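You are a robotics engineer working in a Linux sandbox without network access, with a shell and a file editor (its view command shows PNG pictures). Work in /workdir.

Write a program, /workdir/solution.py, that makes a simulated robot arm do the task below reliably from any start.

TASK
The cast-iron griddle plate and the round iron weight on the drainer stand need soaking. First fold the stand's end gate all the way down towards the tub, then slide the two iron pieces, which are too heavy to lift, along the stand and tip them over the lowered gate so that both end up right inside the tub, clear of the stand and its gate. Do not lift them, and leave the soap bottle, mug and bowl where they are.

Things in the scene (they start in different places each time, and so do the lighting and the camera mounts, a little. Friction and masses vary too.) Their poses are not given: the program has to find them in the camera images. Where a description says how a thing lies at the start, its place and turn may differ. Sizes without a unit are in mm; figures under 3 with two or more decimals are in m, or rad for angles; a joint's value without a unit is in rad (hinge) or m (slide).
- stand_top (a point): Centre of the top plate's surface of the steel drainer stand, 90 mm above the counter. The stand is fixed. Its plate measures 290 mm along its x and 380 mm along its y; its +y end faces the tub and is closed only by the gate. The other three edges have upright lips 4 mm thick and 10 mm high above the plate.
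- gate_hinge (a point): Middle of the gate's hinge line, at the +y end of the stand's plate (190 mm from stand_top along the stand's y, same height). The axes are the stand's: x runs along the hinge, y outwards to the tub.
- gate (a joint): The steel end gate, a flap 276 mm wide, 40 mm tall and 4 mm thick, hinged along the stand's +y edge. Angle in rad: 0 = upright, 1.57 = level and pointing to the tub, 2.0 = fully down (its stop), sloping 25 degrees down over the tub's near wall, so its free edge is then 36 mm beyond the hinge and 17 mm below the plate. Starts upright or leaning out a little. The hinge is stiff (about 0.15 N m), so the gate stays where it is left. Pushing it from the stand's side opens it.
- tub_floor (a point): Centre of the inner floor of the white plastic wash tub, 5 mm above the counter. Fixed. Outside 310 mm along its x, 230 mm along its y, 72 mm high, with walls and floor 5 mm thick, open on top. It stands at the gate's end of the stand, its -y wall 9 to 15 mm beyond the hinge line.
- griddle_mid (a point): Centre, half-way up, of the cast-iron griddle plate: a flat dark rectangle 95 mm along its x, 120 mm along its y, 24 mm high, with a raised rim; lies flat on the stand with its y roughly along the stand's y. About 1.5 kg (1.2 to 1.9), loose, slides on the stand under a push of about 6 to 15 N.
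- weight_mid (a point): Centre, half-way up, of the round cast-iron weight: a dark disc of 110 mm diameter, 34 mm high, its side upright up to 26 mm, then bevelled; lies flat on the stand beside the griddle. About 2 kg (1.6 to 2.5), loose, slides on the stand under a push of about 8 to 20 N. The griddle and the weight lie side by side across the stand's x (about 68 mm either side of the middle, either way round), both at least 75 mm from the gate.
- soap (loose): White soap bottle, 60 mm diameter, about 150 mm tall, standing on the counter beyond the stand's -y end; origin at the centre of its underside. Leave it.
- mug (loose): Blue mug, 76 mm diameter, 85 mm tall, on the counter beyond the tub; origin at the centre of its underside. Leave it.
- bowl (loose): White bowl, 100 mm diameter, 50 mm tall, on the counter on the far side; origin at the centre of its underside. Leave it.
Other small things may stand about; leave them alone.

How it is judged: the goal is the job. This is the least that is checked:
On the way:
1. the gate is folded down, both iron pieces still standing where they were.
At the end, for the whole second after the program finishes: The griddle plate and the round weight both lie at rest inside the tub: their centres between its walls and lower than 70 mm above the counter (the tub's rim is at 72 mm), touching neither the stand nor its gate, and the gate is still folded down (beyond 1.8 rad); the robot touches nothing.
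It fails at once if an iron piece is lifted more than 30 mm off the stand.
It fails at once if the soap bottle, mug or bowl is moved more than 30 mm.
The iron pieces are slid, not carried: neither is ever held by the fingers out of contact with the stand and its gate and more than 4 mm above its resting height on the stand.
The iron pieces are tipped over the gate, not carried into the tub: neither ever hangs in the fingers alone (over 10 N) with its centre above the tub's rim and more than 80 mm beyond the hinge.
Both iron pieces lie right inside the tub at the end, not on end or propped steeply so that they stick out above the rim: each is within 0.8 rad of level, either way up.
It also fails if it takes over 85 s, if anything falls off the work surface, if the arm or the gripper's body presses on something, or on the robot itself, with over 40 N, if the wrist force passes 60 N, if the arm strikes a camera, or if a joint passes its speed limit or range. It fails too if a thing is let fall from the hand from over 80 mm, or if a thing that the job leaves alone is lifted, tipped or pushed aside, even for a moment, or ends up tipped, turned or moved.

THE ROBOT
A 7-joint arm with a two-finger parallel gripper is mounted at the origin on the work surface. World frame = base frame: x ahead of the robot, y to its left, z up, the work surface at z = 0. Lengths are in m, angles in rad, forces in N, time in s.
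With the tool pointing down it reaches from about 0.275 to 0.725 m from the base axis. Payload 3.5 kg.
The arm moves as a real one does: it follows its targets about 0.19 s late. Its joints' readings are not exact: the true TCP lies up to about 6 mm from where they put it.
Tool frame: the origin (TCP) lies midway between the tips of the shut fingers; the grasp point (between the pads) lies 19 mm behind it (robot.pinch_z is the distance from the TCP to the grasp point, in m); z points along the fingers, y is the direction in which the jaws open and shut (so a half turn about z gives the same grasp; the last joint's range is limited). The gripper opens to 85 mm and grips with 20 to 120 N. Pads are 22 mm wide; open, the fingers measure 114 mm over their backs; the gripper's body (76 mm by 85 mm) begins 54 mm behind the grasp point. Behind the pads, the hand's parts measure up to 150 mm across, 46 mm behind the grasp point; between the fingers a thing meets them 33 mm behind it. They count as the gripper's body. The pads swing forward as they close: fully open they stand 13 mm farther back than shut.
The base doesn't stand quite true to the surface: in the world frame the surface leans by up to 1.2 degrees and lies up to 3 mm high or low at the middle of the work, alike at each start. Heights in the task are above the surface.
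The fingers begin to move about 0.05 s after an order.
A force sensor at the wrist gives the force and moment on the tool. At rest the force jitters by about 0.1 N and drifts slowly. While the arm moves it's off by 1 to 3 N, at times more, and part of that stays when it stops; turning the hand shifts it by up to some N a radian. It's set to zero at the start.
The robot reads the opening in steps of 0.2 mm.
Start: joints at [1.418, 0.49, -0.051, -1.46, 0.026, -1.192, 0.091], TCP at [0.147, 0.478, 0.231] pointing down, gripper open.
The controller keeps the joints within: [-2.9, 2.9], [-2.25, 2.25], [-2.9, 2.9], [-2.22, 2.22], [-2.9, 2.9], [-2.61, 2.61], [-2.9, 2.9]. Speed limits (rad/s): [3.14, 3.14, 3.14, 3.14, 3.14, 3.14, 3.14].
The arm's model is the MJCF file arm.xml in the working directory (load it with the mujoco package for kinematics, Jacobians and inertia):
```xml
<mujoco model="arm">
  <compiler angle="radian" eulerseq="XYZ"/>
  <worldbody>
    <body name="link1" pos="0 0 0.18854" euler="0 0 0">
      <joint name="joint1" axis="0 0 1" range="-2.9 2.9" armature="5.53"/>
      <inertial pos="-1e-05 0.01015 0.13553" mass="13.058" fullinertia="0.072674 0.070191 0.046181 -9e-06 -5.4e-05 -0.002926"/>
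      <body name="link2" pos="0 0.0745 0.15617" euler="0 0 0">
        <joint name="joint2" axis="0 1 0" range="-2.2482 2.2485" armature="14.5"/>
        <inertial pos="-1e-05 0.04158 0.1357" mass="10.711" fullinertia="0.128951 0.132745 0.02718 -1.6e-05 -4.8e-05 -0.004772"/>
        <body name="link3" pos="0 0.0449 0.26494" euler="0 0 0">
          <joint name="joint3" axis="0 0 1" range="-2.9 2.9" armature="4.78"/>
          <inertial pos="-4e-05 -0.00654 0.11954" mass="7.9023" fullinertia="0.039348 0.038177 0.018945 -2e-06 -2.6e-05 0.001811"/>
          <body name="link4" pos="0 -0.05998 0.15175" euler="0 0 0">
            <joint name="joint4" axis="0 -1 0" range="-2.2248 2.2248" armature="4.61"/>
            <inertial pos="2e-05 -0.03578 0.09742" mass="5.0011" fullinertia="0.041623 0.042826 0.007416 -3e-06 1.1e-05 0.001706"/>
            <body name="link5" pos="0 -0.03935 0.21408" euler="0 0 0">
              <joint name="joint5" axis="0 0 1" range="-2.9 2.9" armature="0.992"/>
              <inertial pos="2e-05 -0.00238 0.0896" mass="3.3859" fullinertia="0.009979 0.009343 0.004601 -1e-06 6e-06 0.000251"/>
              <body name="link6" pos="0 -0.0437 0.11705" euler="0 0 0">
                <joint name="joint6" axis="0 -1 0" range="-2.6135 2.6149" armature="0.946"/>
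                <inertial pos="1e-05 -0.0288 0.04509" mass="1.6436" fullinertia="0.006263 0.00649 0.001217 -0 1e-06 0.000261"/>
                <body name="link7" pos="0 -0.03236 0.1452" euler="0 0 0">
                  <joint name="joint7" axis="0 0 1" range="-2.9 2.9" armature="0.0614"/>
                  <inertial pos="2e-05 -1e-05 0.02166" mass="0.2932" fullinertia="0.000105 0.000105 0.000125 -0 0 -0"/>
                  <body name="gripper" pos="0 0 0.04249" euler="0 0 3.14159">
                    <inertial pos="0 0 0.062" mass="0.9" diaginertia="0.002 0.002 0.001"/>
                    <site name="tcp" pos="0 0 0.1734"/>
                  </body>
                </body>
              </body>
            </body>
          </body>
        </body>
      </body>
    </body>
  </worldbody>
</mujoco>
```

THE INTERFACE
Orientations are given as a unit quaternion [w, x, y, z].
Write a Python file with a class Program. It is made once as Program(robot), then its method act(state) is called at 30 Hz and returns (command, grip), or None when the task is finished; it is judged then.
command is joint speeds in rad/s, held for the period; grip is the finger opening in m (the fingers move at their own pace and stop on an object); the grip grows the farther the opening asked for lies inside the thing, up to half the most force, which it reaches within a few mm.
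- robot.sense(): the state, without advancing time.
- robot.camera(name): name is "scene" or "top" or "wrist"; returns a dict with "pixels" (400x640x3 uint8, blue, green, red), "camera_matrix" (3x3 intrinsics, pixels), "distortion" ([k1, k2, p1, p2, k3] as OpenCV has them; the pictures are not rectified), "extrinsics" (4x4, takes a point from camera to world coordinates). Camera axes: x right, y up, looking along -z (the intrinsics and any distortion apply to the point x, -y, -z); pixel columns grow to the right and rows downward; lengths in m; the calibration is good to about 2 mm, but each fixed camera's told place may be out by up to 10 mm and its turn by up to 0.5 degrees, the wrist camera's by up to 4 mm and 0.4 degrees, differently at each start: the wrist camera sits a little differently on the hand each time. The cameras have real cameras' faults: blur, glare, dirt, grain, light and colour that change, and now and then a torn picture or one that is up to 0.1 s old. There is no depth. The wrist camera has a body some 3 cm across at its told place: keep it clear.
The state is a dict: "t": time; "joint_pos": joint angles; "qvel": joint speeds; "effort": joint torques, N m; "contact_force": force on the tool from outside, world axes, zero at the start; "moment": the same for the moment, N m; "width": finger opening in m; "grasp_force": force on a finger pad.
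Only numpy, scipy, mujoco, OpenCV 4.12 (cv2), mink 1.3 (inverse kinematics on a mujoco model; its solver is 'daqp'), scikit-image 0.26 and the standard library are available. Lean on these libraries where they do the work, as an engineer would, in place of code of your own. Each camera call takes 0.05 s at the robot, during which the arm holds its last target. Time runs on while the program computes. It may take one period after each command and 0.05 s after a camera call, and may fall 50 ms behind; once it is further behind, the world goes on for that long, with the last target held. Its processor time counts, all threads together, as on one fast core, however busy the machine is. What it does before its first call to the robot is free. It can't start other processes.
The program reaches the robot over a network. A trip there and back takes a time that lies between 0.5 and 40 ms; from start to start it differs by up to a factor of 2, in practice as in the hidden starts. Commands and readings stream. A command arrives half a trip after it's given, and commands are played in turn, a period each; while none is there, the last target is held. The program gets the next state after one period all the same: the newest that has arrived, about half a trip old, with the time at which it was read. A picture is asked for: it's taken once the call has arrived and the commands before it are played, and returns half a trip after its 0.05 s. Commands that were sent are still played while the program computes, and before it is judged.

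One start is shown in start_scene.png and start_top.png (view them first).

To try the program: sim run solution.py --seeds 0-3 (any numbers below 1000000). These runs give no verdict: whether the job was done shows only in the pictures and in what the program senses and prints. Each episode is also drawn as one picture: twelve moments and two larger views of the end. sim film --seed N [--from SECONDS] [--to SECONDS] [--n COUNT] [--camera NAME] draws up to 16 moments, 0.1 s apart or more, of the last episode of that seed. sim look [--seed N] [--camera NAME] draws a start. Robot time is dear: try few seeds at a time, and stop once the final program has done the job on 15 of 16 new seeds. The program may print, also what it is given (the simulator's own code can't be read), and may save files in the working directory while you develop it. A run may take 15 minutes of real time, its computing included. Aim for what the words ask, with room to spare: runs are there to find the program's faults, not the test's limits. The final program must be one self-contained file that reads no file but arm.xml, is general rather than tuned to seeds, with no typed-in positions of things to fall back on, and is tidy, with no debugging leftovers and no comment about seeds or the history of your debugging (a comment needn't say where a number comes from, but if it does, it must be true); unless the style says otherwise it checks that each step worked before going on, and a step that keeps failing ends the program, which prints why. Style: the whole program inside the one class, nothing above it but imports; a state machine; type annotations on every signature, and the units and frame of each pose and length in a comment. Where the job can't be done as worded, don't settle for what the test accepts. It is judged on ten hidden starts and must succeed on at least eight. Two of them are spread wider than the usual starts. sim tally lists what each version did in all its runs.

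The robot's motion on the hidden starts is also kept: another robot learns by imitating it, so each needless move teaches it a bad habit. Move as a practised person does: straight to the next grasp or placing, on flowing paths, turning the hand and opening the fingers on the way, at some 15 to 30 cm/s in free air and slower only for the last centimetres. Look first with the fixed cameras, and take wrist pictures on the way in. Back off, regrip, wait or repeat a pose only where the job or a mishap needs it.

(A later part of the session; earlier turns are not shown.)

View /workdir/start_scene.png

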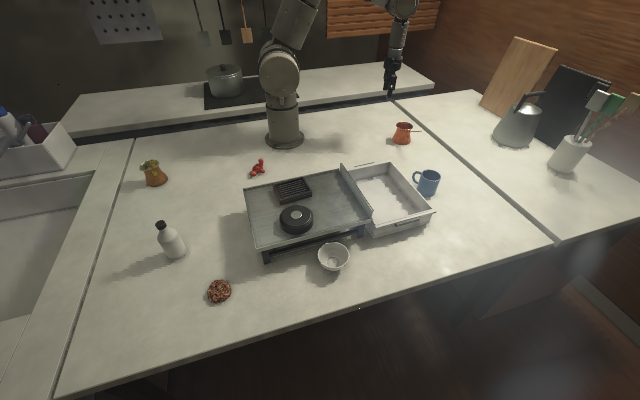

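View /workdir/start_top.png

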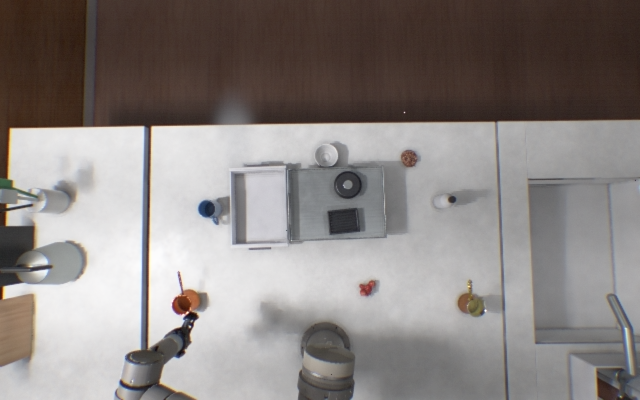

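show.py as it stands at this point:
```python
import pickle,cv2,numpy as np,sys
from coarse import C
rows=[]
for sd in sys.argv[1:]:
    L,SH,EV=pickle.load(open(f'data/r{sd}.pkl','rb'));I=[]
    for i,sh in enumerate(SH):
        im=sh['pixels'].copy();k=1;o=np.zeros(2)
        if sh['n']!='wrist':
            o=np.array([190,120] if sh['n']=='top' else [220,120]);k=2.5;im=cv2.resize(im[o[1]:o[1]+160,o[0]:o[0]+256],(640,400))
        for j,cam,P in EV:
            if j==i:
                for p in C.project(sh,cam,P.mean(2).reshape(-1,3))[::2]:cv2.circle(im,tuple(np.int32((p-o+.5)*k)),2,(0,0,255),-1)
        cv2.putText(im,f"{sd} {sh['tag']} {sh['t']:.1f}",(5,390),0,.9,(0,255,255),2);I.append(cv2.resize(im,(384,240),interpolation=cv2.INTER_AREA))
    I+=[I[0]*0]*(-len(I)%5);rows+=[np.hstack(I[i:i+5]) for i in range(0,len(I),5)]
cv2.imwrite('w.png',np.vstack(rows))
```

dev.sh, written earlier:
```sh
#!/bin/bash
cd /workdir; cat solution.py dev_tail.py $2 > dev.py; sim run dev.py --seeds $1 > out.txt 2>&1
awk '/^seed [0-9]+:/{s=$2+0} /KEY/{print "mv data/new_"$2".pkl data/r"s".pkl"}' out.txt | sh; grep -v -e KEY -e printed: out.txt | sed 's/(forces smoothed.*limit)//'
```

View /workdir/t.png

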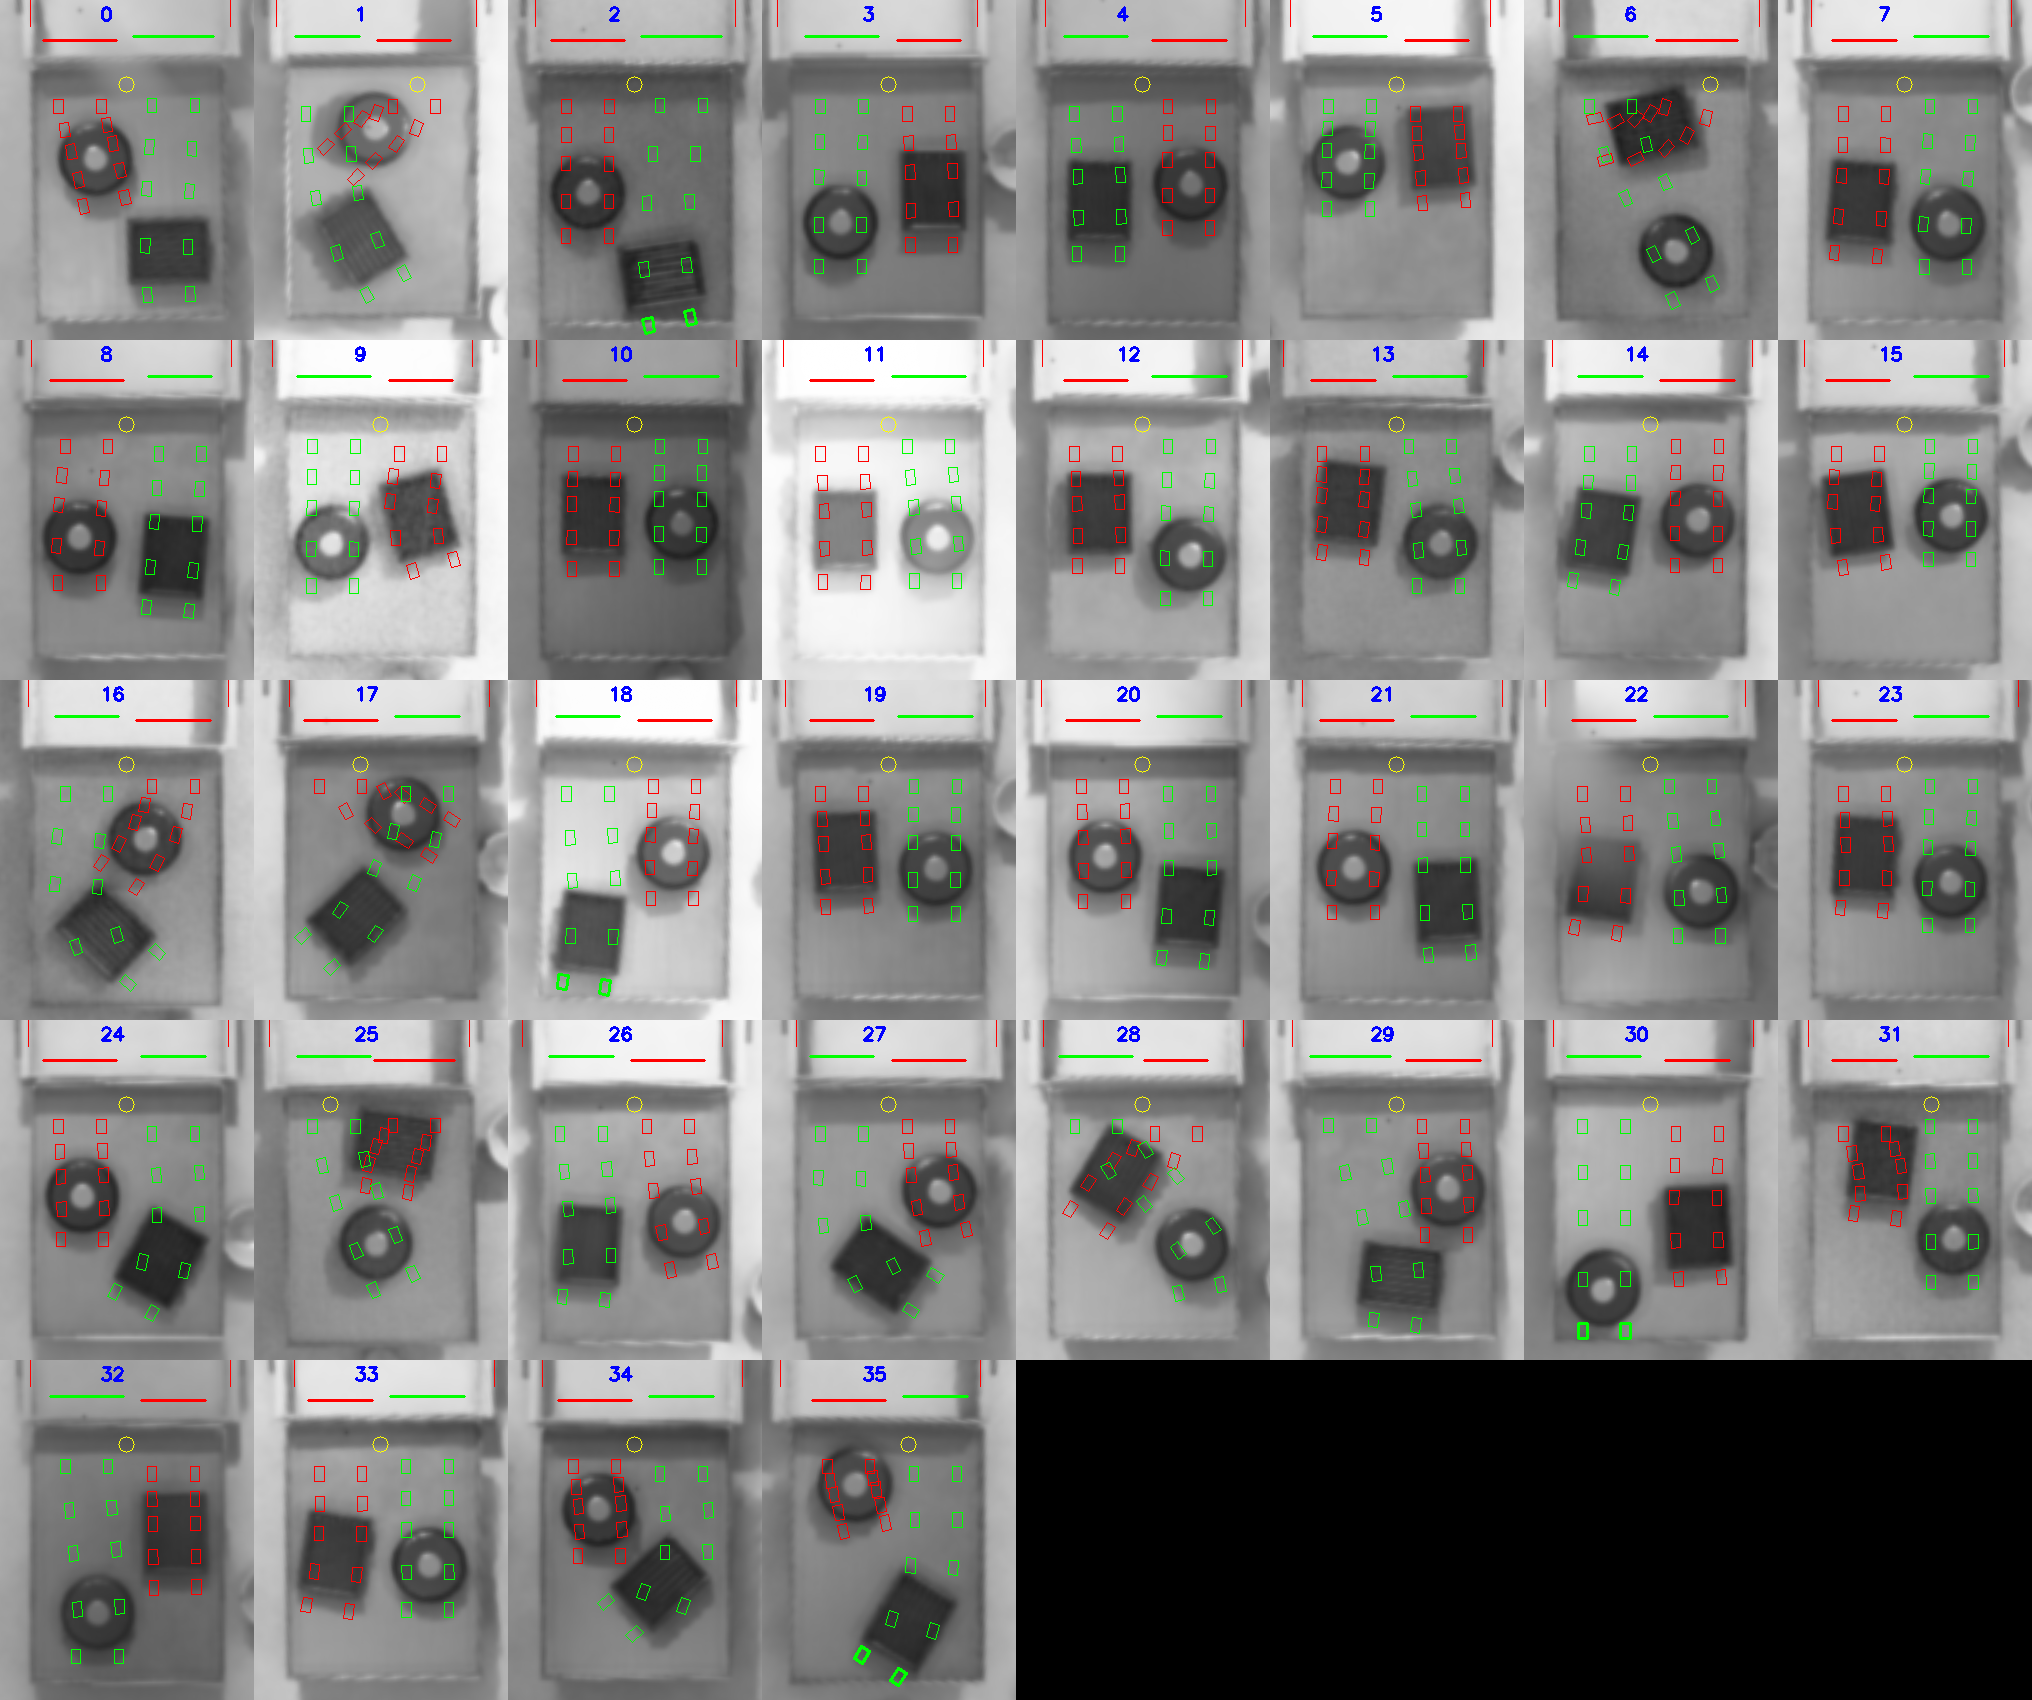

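```bash
cd /workdir; chmod +x dev.sh; ./dev.sh 2-3; python show.py 2 3; cat > tr.py <<'E'
import pickle,sys,numpy as np
np.set_printoptions(suppress=True,linewidth=200,precision=1)
L,SH,EV=pickle.load(open(f'data/r{sys.argv[1]}.pkl','rb'))
for t,r in L[::int(sys.argv[2])]:
    if t in sys.argv[3:]:print(t[1:6],'%.2f'%r[0],r[2:4]*1e3,r[6:8]*1e3,r[9:12],'%.1f'%(r[12]*1e3))
print((L[-1][1][21:]-L[-1][1][14:21])*1e3,L[0][1][0],L[0][1][14:21]*1e3)
E
python tr.py 3 5 _fold_gate _tip _slide _set_down
```

View /workdir/w.png

```text
seed 2: ran (17.84 s, 0.16 s of it while the program computed)
  peaks : {'wrist_N': 25.79, 'joint_speed': 0.2}
      0.4 _survey F max 0 medy 0.0 dz 90.0 fit[-1.9, 2.4, 0.0]/0.01/0.36 fit[1.2, 0.0, 0.0]/0.00/0.35 fit[0.5, 0.0, 0.0]/0.00/0.60 fit[-1.1, -5.5, 0.0]/-0.02/0.50{'weight': [-0.07, -0.185, 0.0], 'griddle': [0.039, -0.317, 1.726]}[0.588 0.066]
      3.3 _reach_gate F max 2 medy -0.2 dz 11.4 fit[3.3, 0.0, 11.4]/0.00/0.34 fit[0.0, -4.8, 0.0]/0.00/0.70
    Trying again: the gate's stop was not felt where it should be.
      7.6 _fold_gate F max 9 medy -0.1 dz 0.0
    Trying again: the gate's stop was not felt where it should be.
     11.8 _fold_gate F max 10 medy -0.3 dz 0.0
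    Giving up: the gate's stop was not felt where it should be.
     15.9 _fold_gate F max 27 medy -0.1 dz 0.0
    slow [('_survey', 0.23)]
seed 3: ran (27.86 s, 0.15 s of it while the program computed)
  peaks : {'wrist_N': 29.33, 'joint_speed': 0.24}
      0.4 _survey F max 0 medy 0.0 dz 90.0 fit[-1.6, -5.9, 0.0]/-0.00/0.33 fit[-16.9, 0.0, 0.0]/0.00/0.35 fit[-1.5, -0.7, 0.0]/0.00/0.64 fit[0.4, 0.7, 0.0]/0.01/0.53{'weight': [-0.072, -0.231, 0.0], 'griddle': [0.064, -0.187, 0.006]}[0.568 0.12 ]
      3.1 _reach_gate F max 2 medy -0.2 dz -2.7 fit[-1.4, 0.0, -2.7]/0.00/0.49 fit[0.0, 12.2, 0.0]/0.00/0.78
      6.4 _fold_gate F max 15 medy -0.9 dz -0.7
      8.5 _reach_piece F max 33 medy -0.1 dz 0.0 fit[4.4, 9.5, 0.0]/0.01/0.58 griddle yaw 0.01..-0.00 lane [0.06  0.048] cost 0.1
      9.4 _set_down F max 1 medy -0.1 dz 0.0
     11.8 _slide F max 9 medy -3.4 dz 0.0
     15.4 _tip F max 6 medy -0.3 dz 0.0
     18.0 _reach_piece F max 3 medy -0.2 dz 0.0 fit[5.7, -4.3, 0.0]/0.00/0.68 weight yaw -0.00..-0.00 lane [-0.07   0.055] cost 0.0
     18.9 _set_down F max 1 medy 0.1 dz 0.0
     21.7 _slide F max 7 medy -3.8 dz 0.0
     25.2 _tip F max 8 medy -0.2 dz 0.0
     26.4 _inspect F max 2 medy 0.0 dz 0.0
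    slow [('_survey', 0.24)]
seed 2 drawn, picture: /workdir/pics/film_9_2.png
seed 3 drawn, picture: /workdir/pics/film_9_3.png
2 run
fold_ 3.06 [-12.3 119.2] [ -9.2 136.9] [ 0.1 -0.1 -0.3] 0.0
fold_ 3.28 [-15.5 105.2] [-11.7 126.3] [ 0.1 -0.1 -0. ] 0.0
fold_ 3.45 [-20.8  82.2] [-14.4 114.9] [-0.4  0.1  0.2] 0.0
fold_ 3.62 [-25.1  61.6] [-19.3  93.9] [-0.2 -0.3 -0.6] 0.0
fold_ 3.78 [-25.4  50. ] [-24.   72.3] [ 0.2 -0.7 -0.1] 0.0
fold_ 3.95 [-24.8  40. ] [-25.9  58.7] [ 0.2  0.1 -0.2] 0.0
fold_ 4.12 [-23.9  30.4] [-25.9  48.5] [ 0.2 -0.4 -0. ] 0.0
fold_ 4.28 [-18.   25.1] [-25.9  38.5] [-0.  -0.3 -0.2] 0.0
fold_ 4.45 [-8.3 23.3] [-21.6  31.7] [-0.3 -0.4  0. ] 0.0
fold_ 4.62 [ 1.6 21.5] [-12.5  28.1] [-0.2 -0.  -0.6] 0.0
fold_ 4.78 [11.1 18.9] [-2.9 26.9] [-0.3 -6.5  1.5] 0.0
fold_ 4.95 [20.  14.4] [ 5.3 24.3] [ 0.1 -7.9 -3. ] 0.0
fold_ 5.12 [27.5  9.1] [14.  20.3] [ 0.1 -8.3 -0.2] 0.0
fold_ 5.28 [31.3  2. ] [22.3 15.7] [-0.4 -6.9  1.4] 0.0
fold_ 5.45 [32. -2.] [27.9  9.4] [-0.3 -5.3  3.1] 0.0
fold_ 5.62 [32. -5.] [30.6  4.8] [-2.  -3.4  2.7] 0.0
fold_ 5.78 [32. -8.] [31.2  1.6] [-1.3 -3.   3.5] 0.0
fold_ 5.95 [ 32. -11.] [31.1 -1.2] [-1.9 -3.   6.5] 0.0
fold_ 6.12 [ 32. -14.] [30.6 -4.1] [-2.2 -4.9  8. ] 0.0
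fold_ 6.28 [ 32. -17.] [31.1 -7. ] [-1.4 -3.6  8.1] 0.0
set_d 8.51 [-267.2   69. ] [-266.2   85.4] [ 0.4 -0.3 -0.4] 0.0
set_d 8.68 [-265.3   58.1] [-267.1   77.8] [-0.  -0.1  0.3] 0.0
set_d 8.84 [-260.    45.6] [-267.   67.] [-0.5  0.  -0.3] 0.0
set_d 9.01 [-258.    34.7] [-263.3   54.8] [ 0.5 -0.4 -0.5] 0.0
set_d 9.18 [-257.9   24.7] [-260.1   43.4] [ 0.2 -0.1 -0.1] 0.0
set_d 9.34 [-257.8   15.5] [-259.9   33.5] [-0.6 -0.3 -0.3] 0.0
slide 9.51 [-257.3   10.9] [-259.7   23.9] [ 0.5 -0.3 -0.2] 0.0
slide 9.68 [-251.7   10. ] [-259.4   17.9] [-0.1 -0.6 -0.4] 0.0
slide 9.84 [-240.   10.] [-256.4   16.1] [-0.7 -6.1  5.5] 0.1
slide 10.01 [-226.3   10. ] [-246.8   14.8] [ 0.  -4.6  3.6] 0.3
slide 10.18 [-212.6   10. ] [-232.5   15. ] [-0.2 -3.2 -0.1] 0.0
slide 10.34 [-198.9   10. ] [-218.8   15.2] [-0.4 -3.3 -1.1] 0.0
slide 10.51 [-185.2   10. ] [-204.9   15.3] [-0.3 -2.7 -0.2] 0.0
slide 10.68 [-171.5   10. ] [-191.2   15.5] [-0.3 -3.3 -0.6] 0.0
slide 10.84 [-157.8   10. ] [-177.5   15.6] [ 0.1 -3.1  0.9] 0.0
slide 11.01 [-144.2   10. ] [-163.9   15.7] [ 0.8 -3.8  2.6] 0.0
slide 11.18 [-130.5   10. ] [-150.1   15.8] [ 0.3 -3.7  3.7] 0.1
slide 11.34 [-116.9   10. ] [-136.3   15.5] [ 0.2 -3.8  3.6] 0.2
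slide 11.51 [-103.3   10. ] [-122.5   15.5] [ 0.3 -3.6  3.3] 0.2
slide 11.68 [-89.6  10. ] [-108.7   15.6] [-0.1 -4.4  4. ] 0.4
tip 11.84 [-76.2  10. ] [-95.   15.7] [ 0.3 -3.5  3.3] 0.5
tip 12.01 [-65.   10.7] [-81.4  15.8] [ 0.1 -3.8  3.3] 0.6
tip 12.18 [-55.1  11.7] [-69.3  16. ] [ 0.4 -3.6  3.4] 0.6
tip 12.34 [-45.2  12.8] [-59.6  16.7] [-0.6 -3.9  3.1] 0.7
tip 12.51 [-35.2  13.9] [-48.1  18.6] [-0.4  0.3 -0.5] 0.2
tip 12.68 [-25.3  15. ] [-38.4  19.9] [ 0.  -0.2 -0.3] 0.0
tip 12.84 [-17.5  15.8] [-28.7  19.9] [-0.2 -0.  -0.2] 0.0
tip 13.01 [-16.  16.] [-20.1  20.8] [-0.1  0.3 -0.3] 0.0
tip 13.18 [-16.  16.] [-17.2  21.2] [ 0.1 -0.1 -0.3] 0.0
tip 13.46 [-15.6  15.8] [-17.   21.3] [ 0.1 -0.2 -0.4] 0.0
tip 13.62 [-10.3  13.7] [-16.7  21.2] [ 0.1 -0.4 -0.5] 0.0
tip 13.79 [-1.2 10. ] [-13.1  19.8] [-0.3 -0.8  0.6] 0.0
tip 13.96 [7.9 6.3] [-4.6 16.3] [-0.2 -0.3  0.1] 0.0
tip 14.12 [16.6  2.7] [ 4.4 12.6] [-0.6  0.1 -0.4] 0.0
tip 14.29 [25.8 -1.1] [13.1  9.1] [ 0.4 -0.  -0.5] 0.0
tip 14.46 [35.  -4.9] [22.   5.5] [-0.1  0.2 -0.2] 0.0
tip 14.62 [44.1 -6.9] [31.2  1.7] [-0.1 -0.4 -0.6] 0.0
tip 14.79 [54. -7.] [40.5 -0.9] [-0.2 -0.5 -0.6] 0.0
tip 14.96 [64. -7.] [50.2 -1.4] [-0.1  0.3 -0.5] 0.0
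tip 15.12 [74. -7.] [60.1 -1.4] [ 0.3 -0.4 -0.1] 0.0
tip 15.29 [84. -7.] [70.2 -1.5] [-0.4 -0.6 -0.1] 0.0
set_d 18.02 [-299.7   67. ] [-299.9   82.1] [-0.3 -0.5 -0.5] 0.0
set_d 18.19 [-301.1   55.2] [-301.    74.8] [ 0.7 -1.2 -0.1] 0.0
set_d 18.36 [-303.5   42.4] [-301.9   63.6] [0.1 0.5 0. ] 0.0
set_d 18.52 [-304.   32.] [-304.3   50.6] [ 0.7  0.1 -0.1] 0.0
set_d 18.69 [-304.   22.] [-305.3   39.6] [-0.4  0.2 -0.6] 0.0
set_d 18.86 [-304.    13.8] [-305.4   29.8] [-0.1  0.4 -0.3] 0.0
slide 19.02 [-303.    10.5] [-305.4   20.8] [ 0.2 -0.6 -0.3] 0.0
slide 19.19 [-295.9   10. ] [-305.4   16.2] [-0.2 -0.4 -0.5] 0.0
slide 19.36 [-282.9   10. ] [-300.4   14. ] [-0.2 -1.1 -0. ] 0.0
slide 19.52 [-268.   10.] [-289.4   13.5] [ 0.4 -3.2 -2.2] 0.0
slide 19.69 [-253.   10.] [-274.2   14.1] [ 0.5 -2.8 -3.1] 0.0
slide 19.86 [-238.   10.] [-259.2   14.3] [ 0.6 -2.9 -2.9] 0.0
slide 20.02 [-223.   10.] [-244.3   14.4] [-0.6 -3.  -1.9] 0.0
slide 20.19 [-208.   10.] [-229.4   14.5] [-0.1 -3.6 -1.1] 0.0
slide 20.36 [-193.   10.] [-214.5   14.6] [-0.1 -3.4  0.8] 0.0
slide 20.52 [-178.   10.] [-199.6   14.7] [ 0.1 -4.4  3.3] 0.0
slide 20.69 [-163.   10.] [-184.6   14.6] [-0.5 -4.9  4.1] 0.2
slide 20.86 [-148.   10.] [-169.6   14.6] [ 0.3 -5.   4.9] 0.4
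slide 21.02 [-133.   10.] [-154.4   14.8] [-0.2 -4.3  4.2] 0.8
slide 21.19 [-118.   10.] [-139.4   15. ] [ 0.5 -4.   3.9] 1.0
slide 21.36 [-103.   10.] [-123.9   15.1] [-0.1 -4.2  4.3] 1.2
slide 21.52 [-88.  10.] [-108.9   15.3] [-0.1 -4.8  4.2] 1.6
tip 21.69 [-73.  10.] [-93.9  15.4] [ 0.4 -4.4  5.6] 1.9
tip 21.86 [-59.5  10.4] [-79.   15.5] [ 0.8 -4.5  4.4] 2.4
tip 22.02 [-49.1  11.6] [-64.1  16.3] [-0.4 -2.5 -1.4] 1.8
tip 22.19 [-39.2  12.9] [-52.8  18.1] [-0.3 -3.   3.4] 1.4
tip 22.36 [-29.3  14.2] [-42.2  18.3] [-0.7  0.3 -0. ] 1.2
tip 22.52 [-19.9  15.5] [-32.4  19.1] [ 0.4 -0.6  0.2] 1.0
tip 22.69 [-16.1  16. ] [-22.8  20.1] [-0.1 -0.1  0.4] 1.0
tip 22.86 [-16.  16.] [-17.3  20.8] [ 0.3  0.1 -0.6] 1.0
tip 23.02 [-16.  16.] [-16.5  21. ] [ 0.3 -0.2 -0.3] 0.8
tip 23.31 [-13.3  14.9] [-16.7  21.1] [ 0.5 -0.1 -0.2] 0.2
tip 23.48 [-4.9 11.5] [-15.2  19.8] [ 0.1 -0.3 -0.4] 0.0
tip 23.64 [4.3 7.7] [-8.1 16.8] [ 0.2  0.  -0.2] 0.0
tip 23.81 [13.1  4.1] [ 1.  13.1] [-0.   0.1 -0.3] 0.0
tip 23.98 [22.1  0.4] [9.8 9.5] [-0.3 -0.2 -0.1] 0.0
tip 24.14 [31.3 -3.4] [18.6  5.9] [-0.3 -0.1 -0.5] 0.0
tip 24.31 [40.4 -6.4] [27.8  2.1] [-0.1 -0.2 -0.7] 0.0
tip 24.48 [50. -7.] [36.9 -1.1] [-0.2 -0.4 -0.5] 0.0
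tip 24.64 [60. -7.] [46.6 -2.4] [ 0.3 -0.4 -0.2] 0.0
tip 24.81 [70. -7.] [56.5 -2.4] [ 0.1 -0.2 -0.4] 0.0
tip 24.98 [80. -7.] [66.4 -2.5] [ 0.1  0.4 -0.3] 0.0
tip 25.14 [90. -7.] [76.3 -2.5] [ 0.1 -0.2 -0.2] 0.0
[-1.8  9.2  1.4  6.4  1.6 -4.6 -1.7] 0.3917 [ 1418.4   497.7   -49.  -1460.2    26.7 -1192.2    91.1]
```

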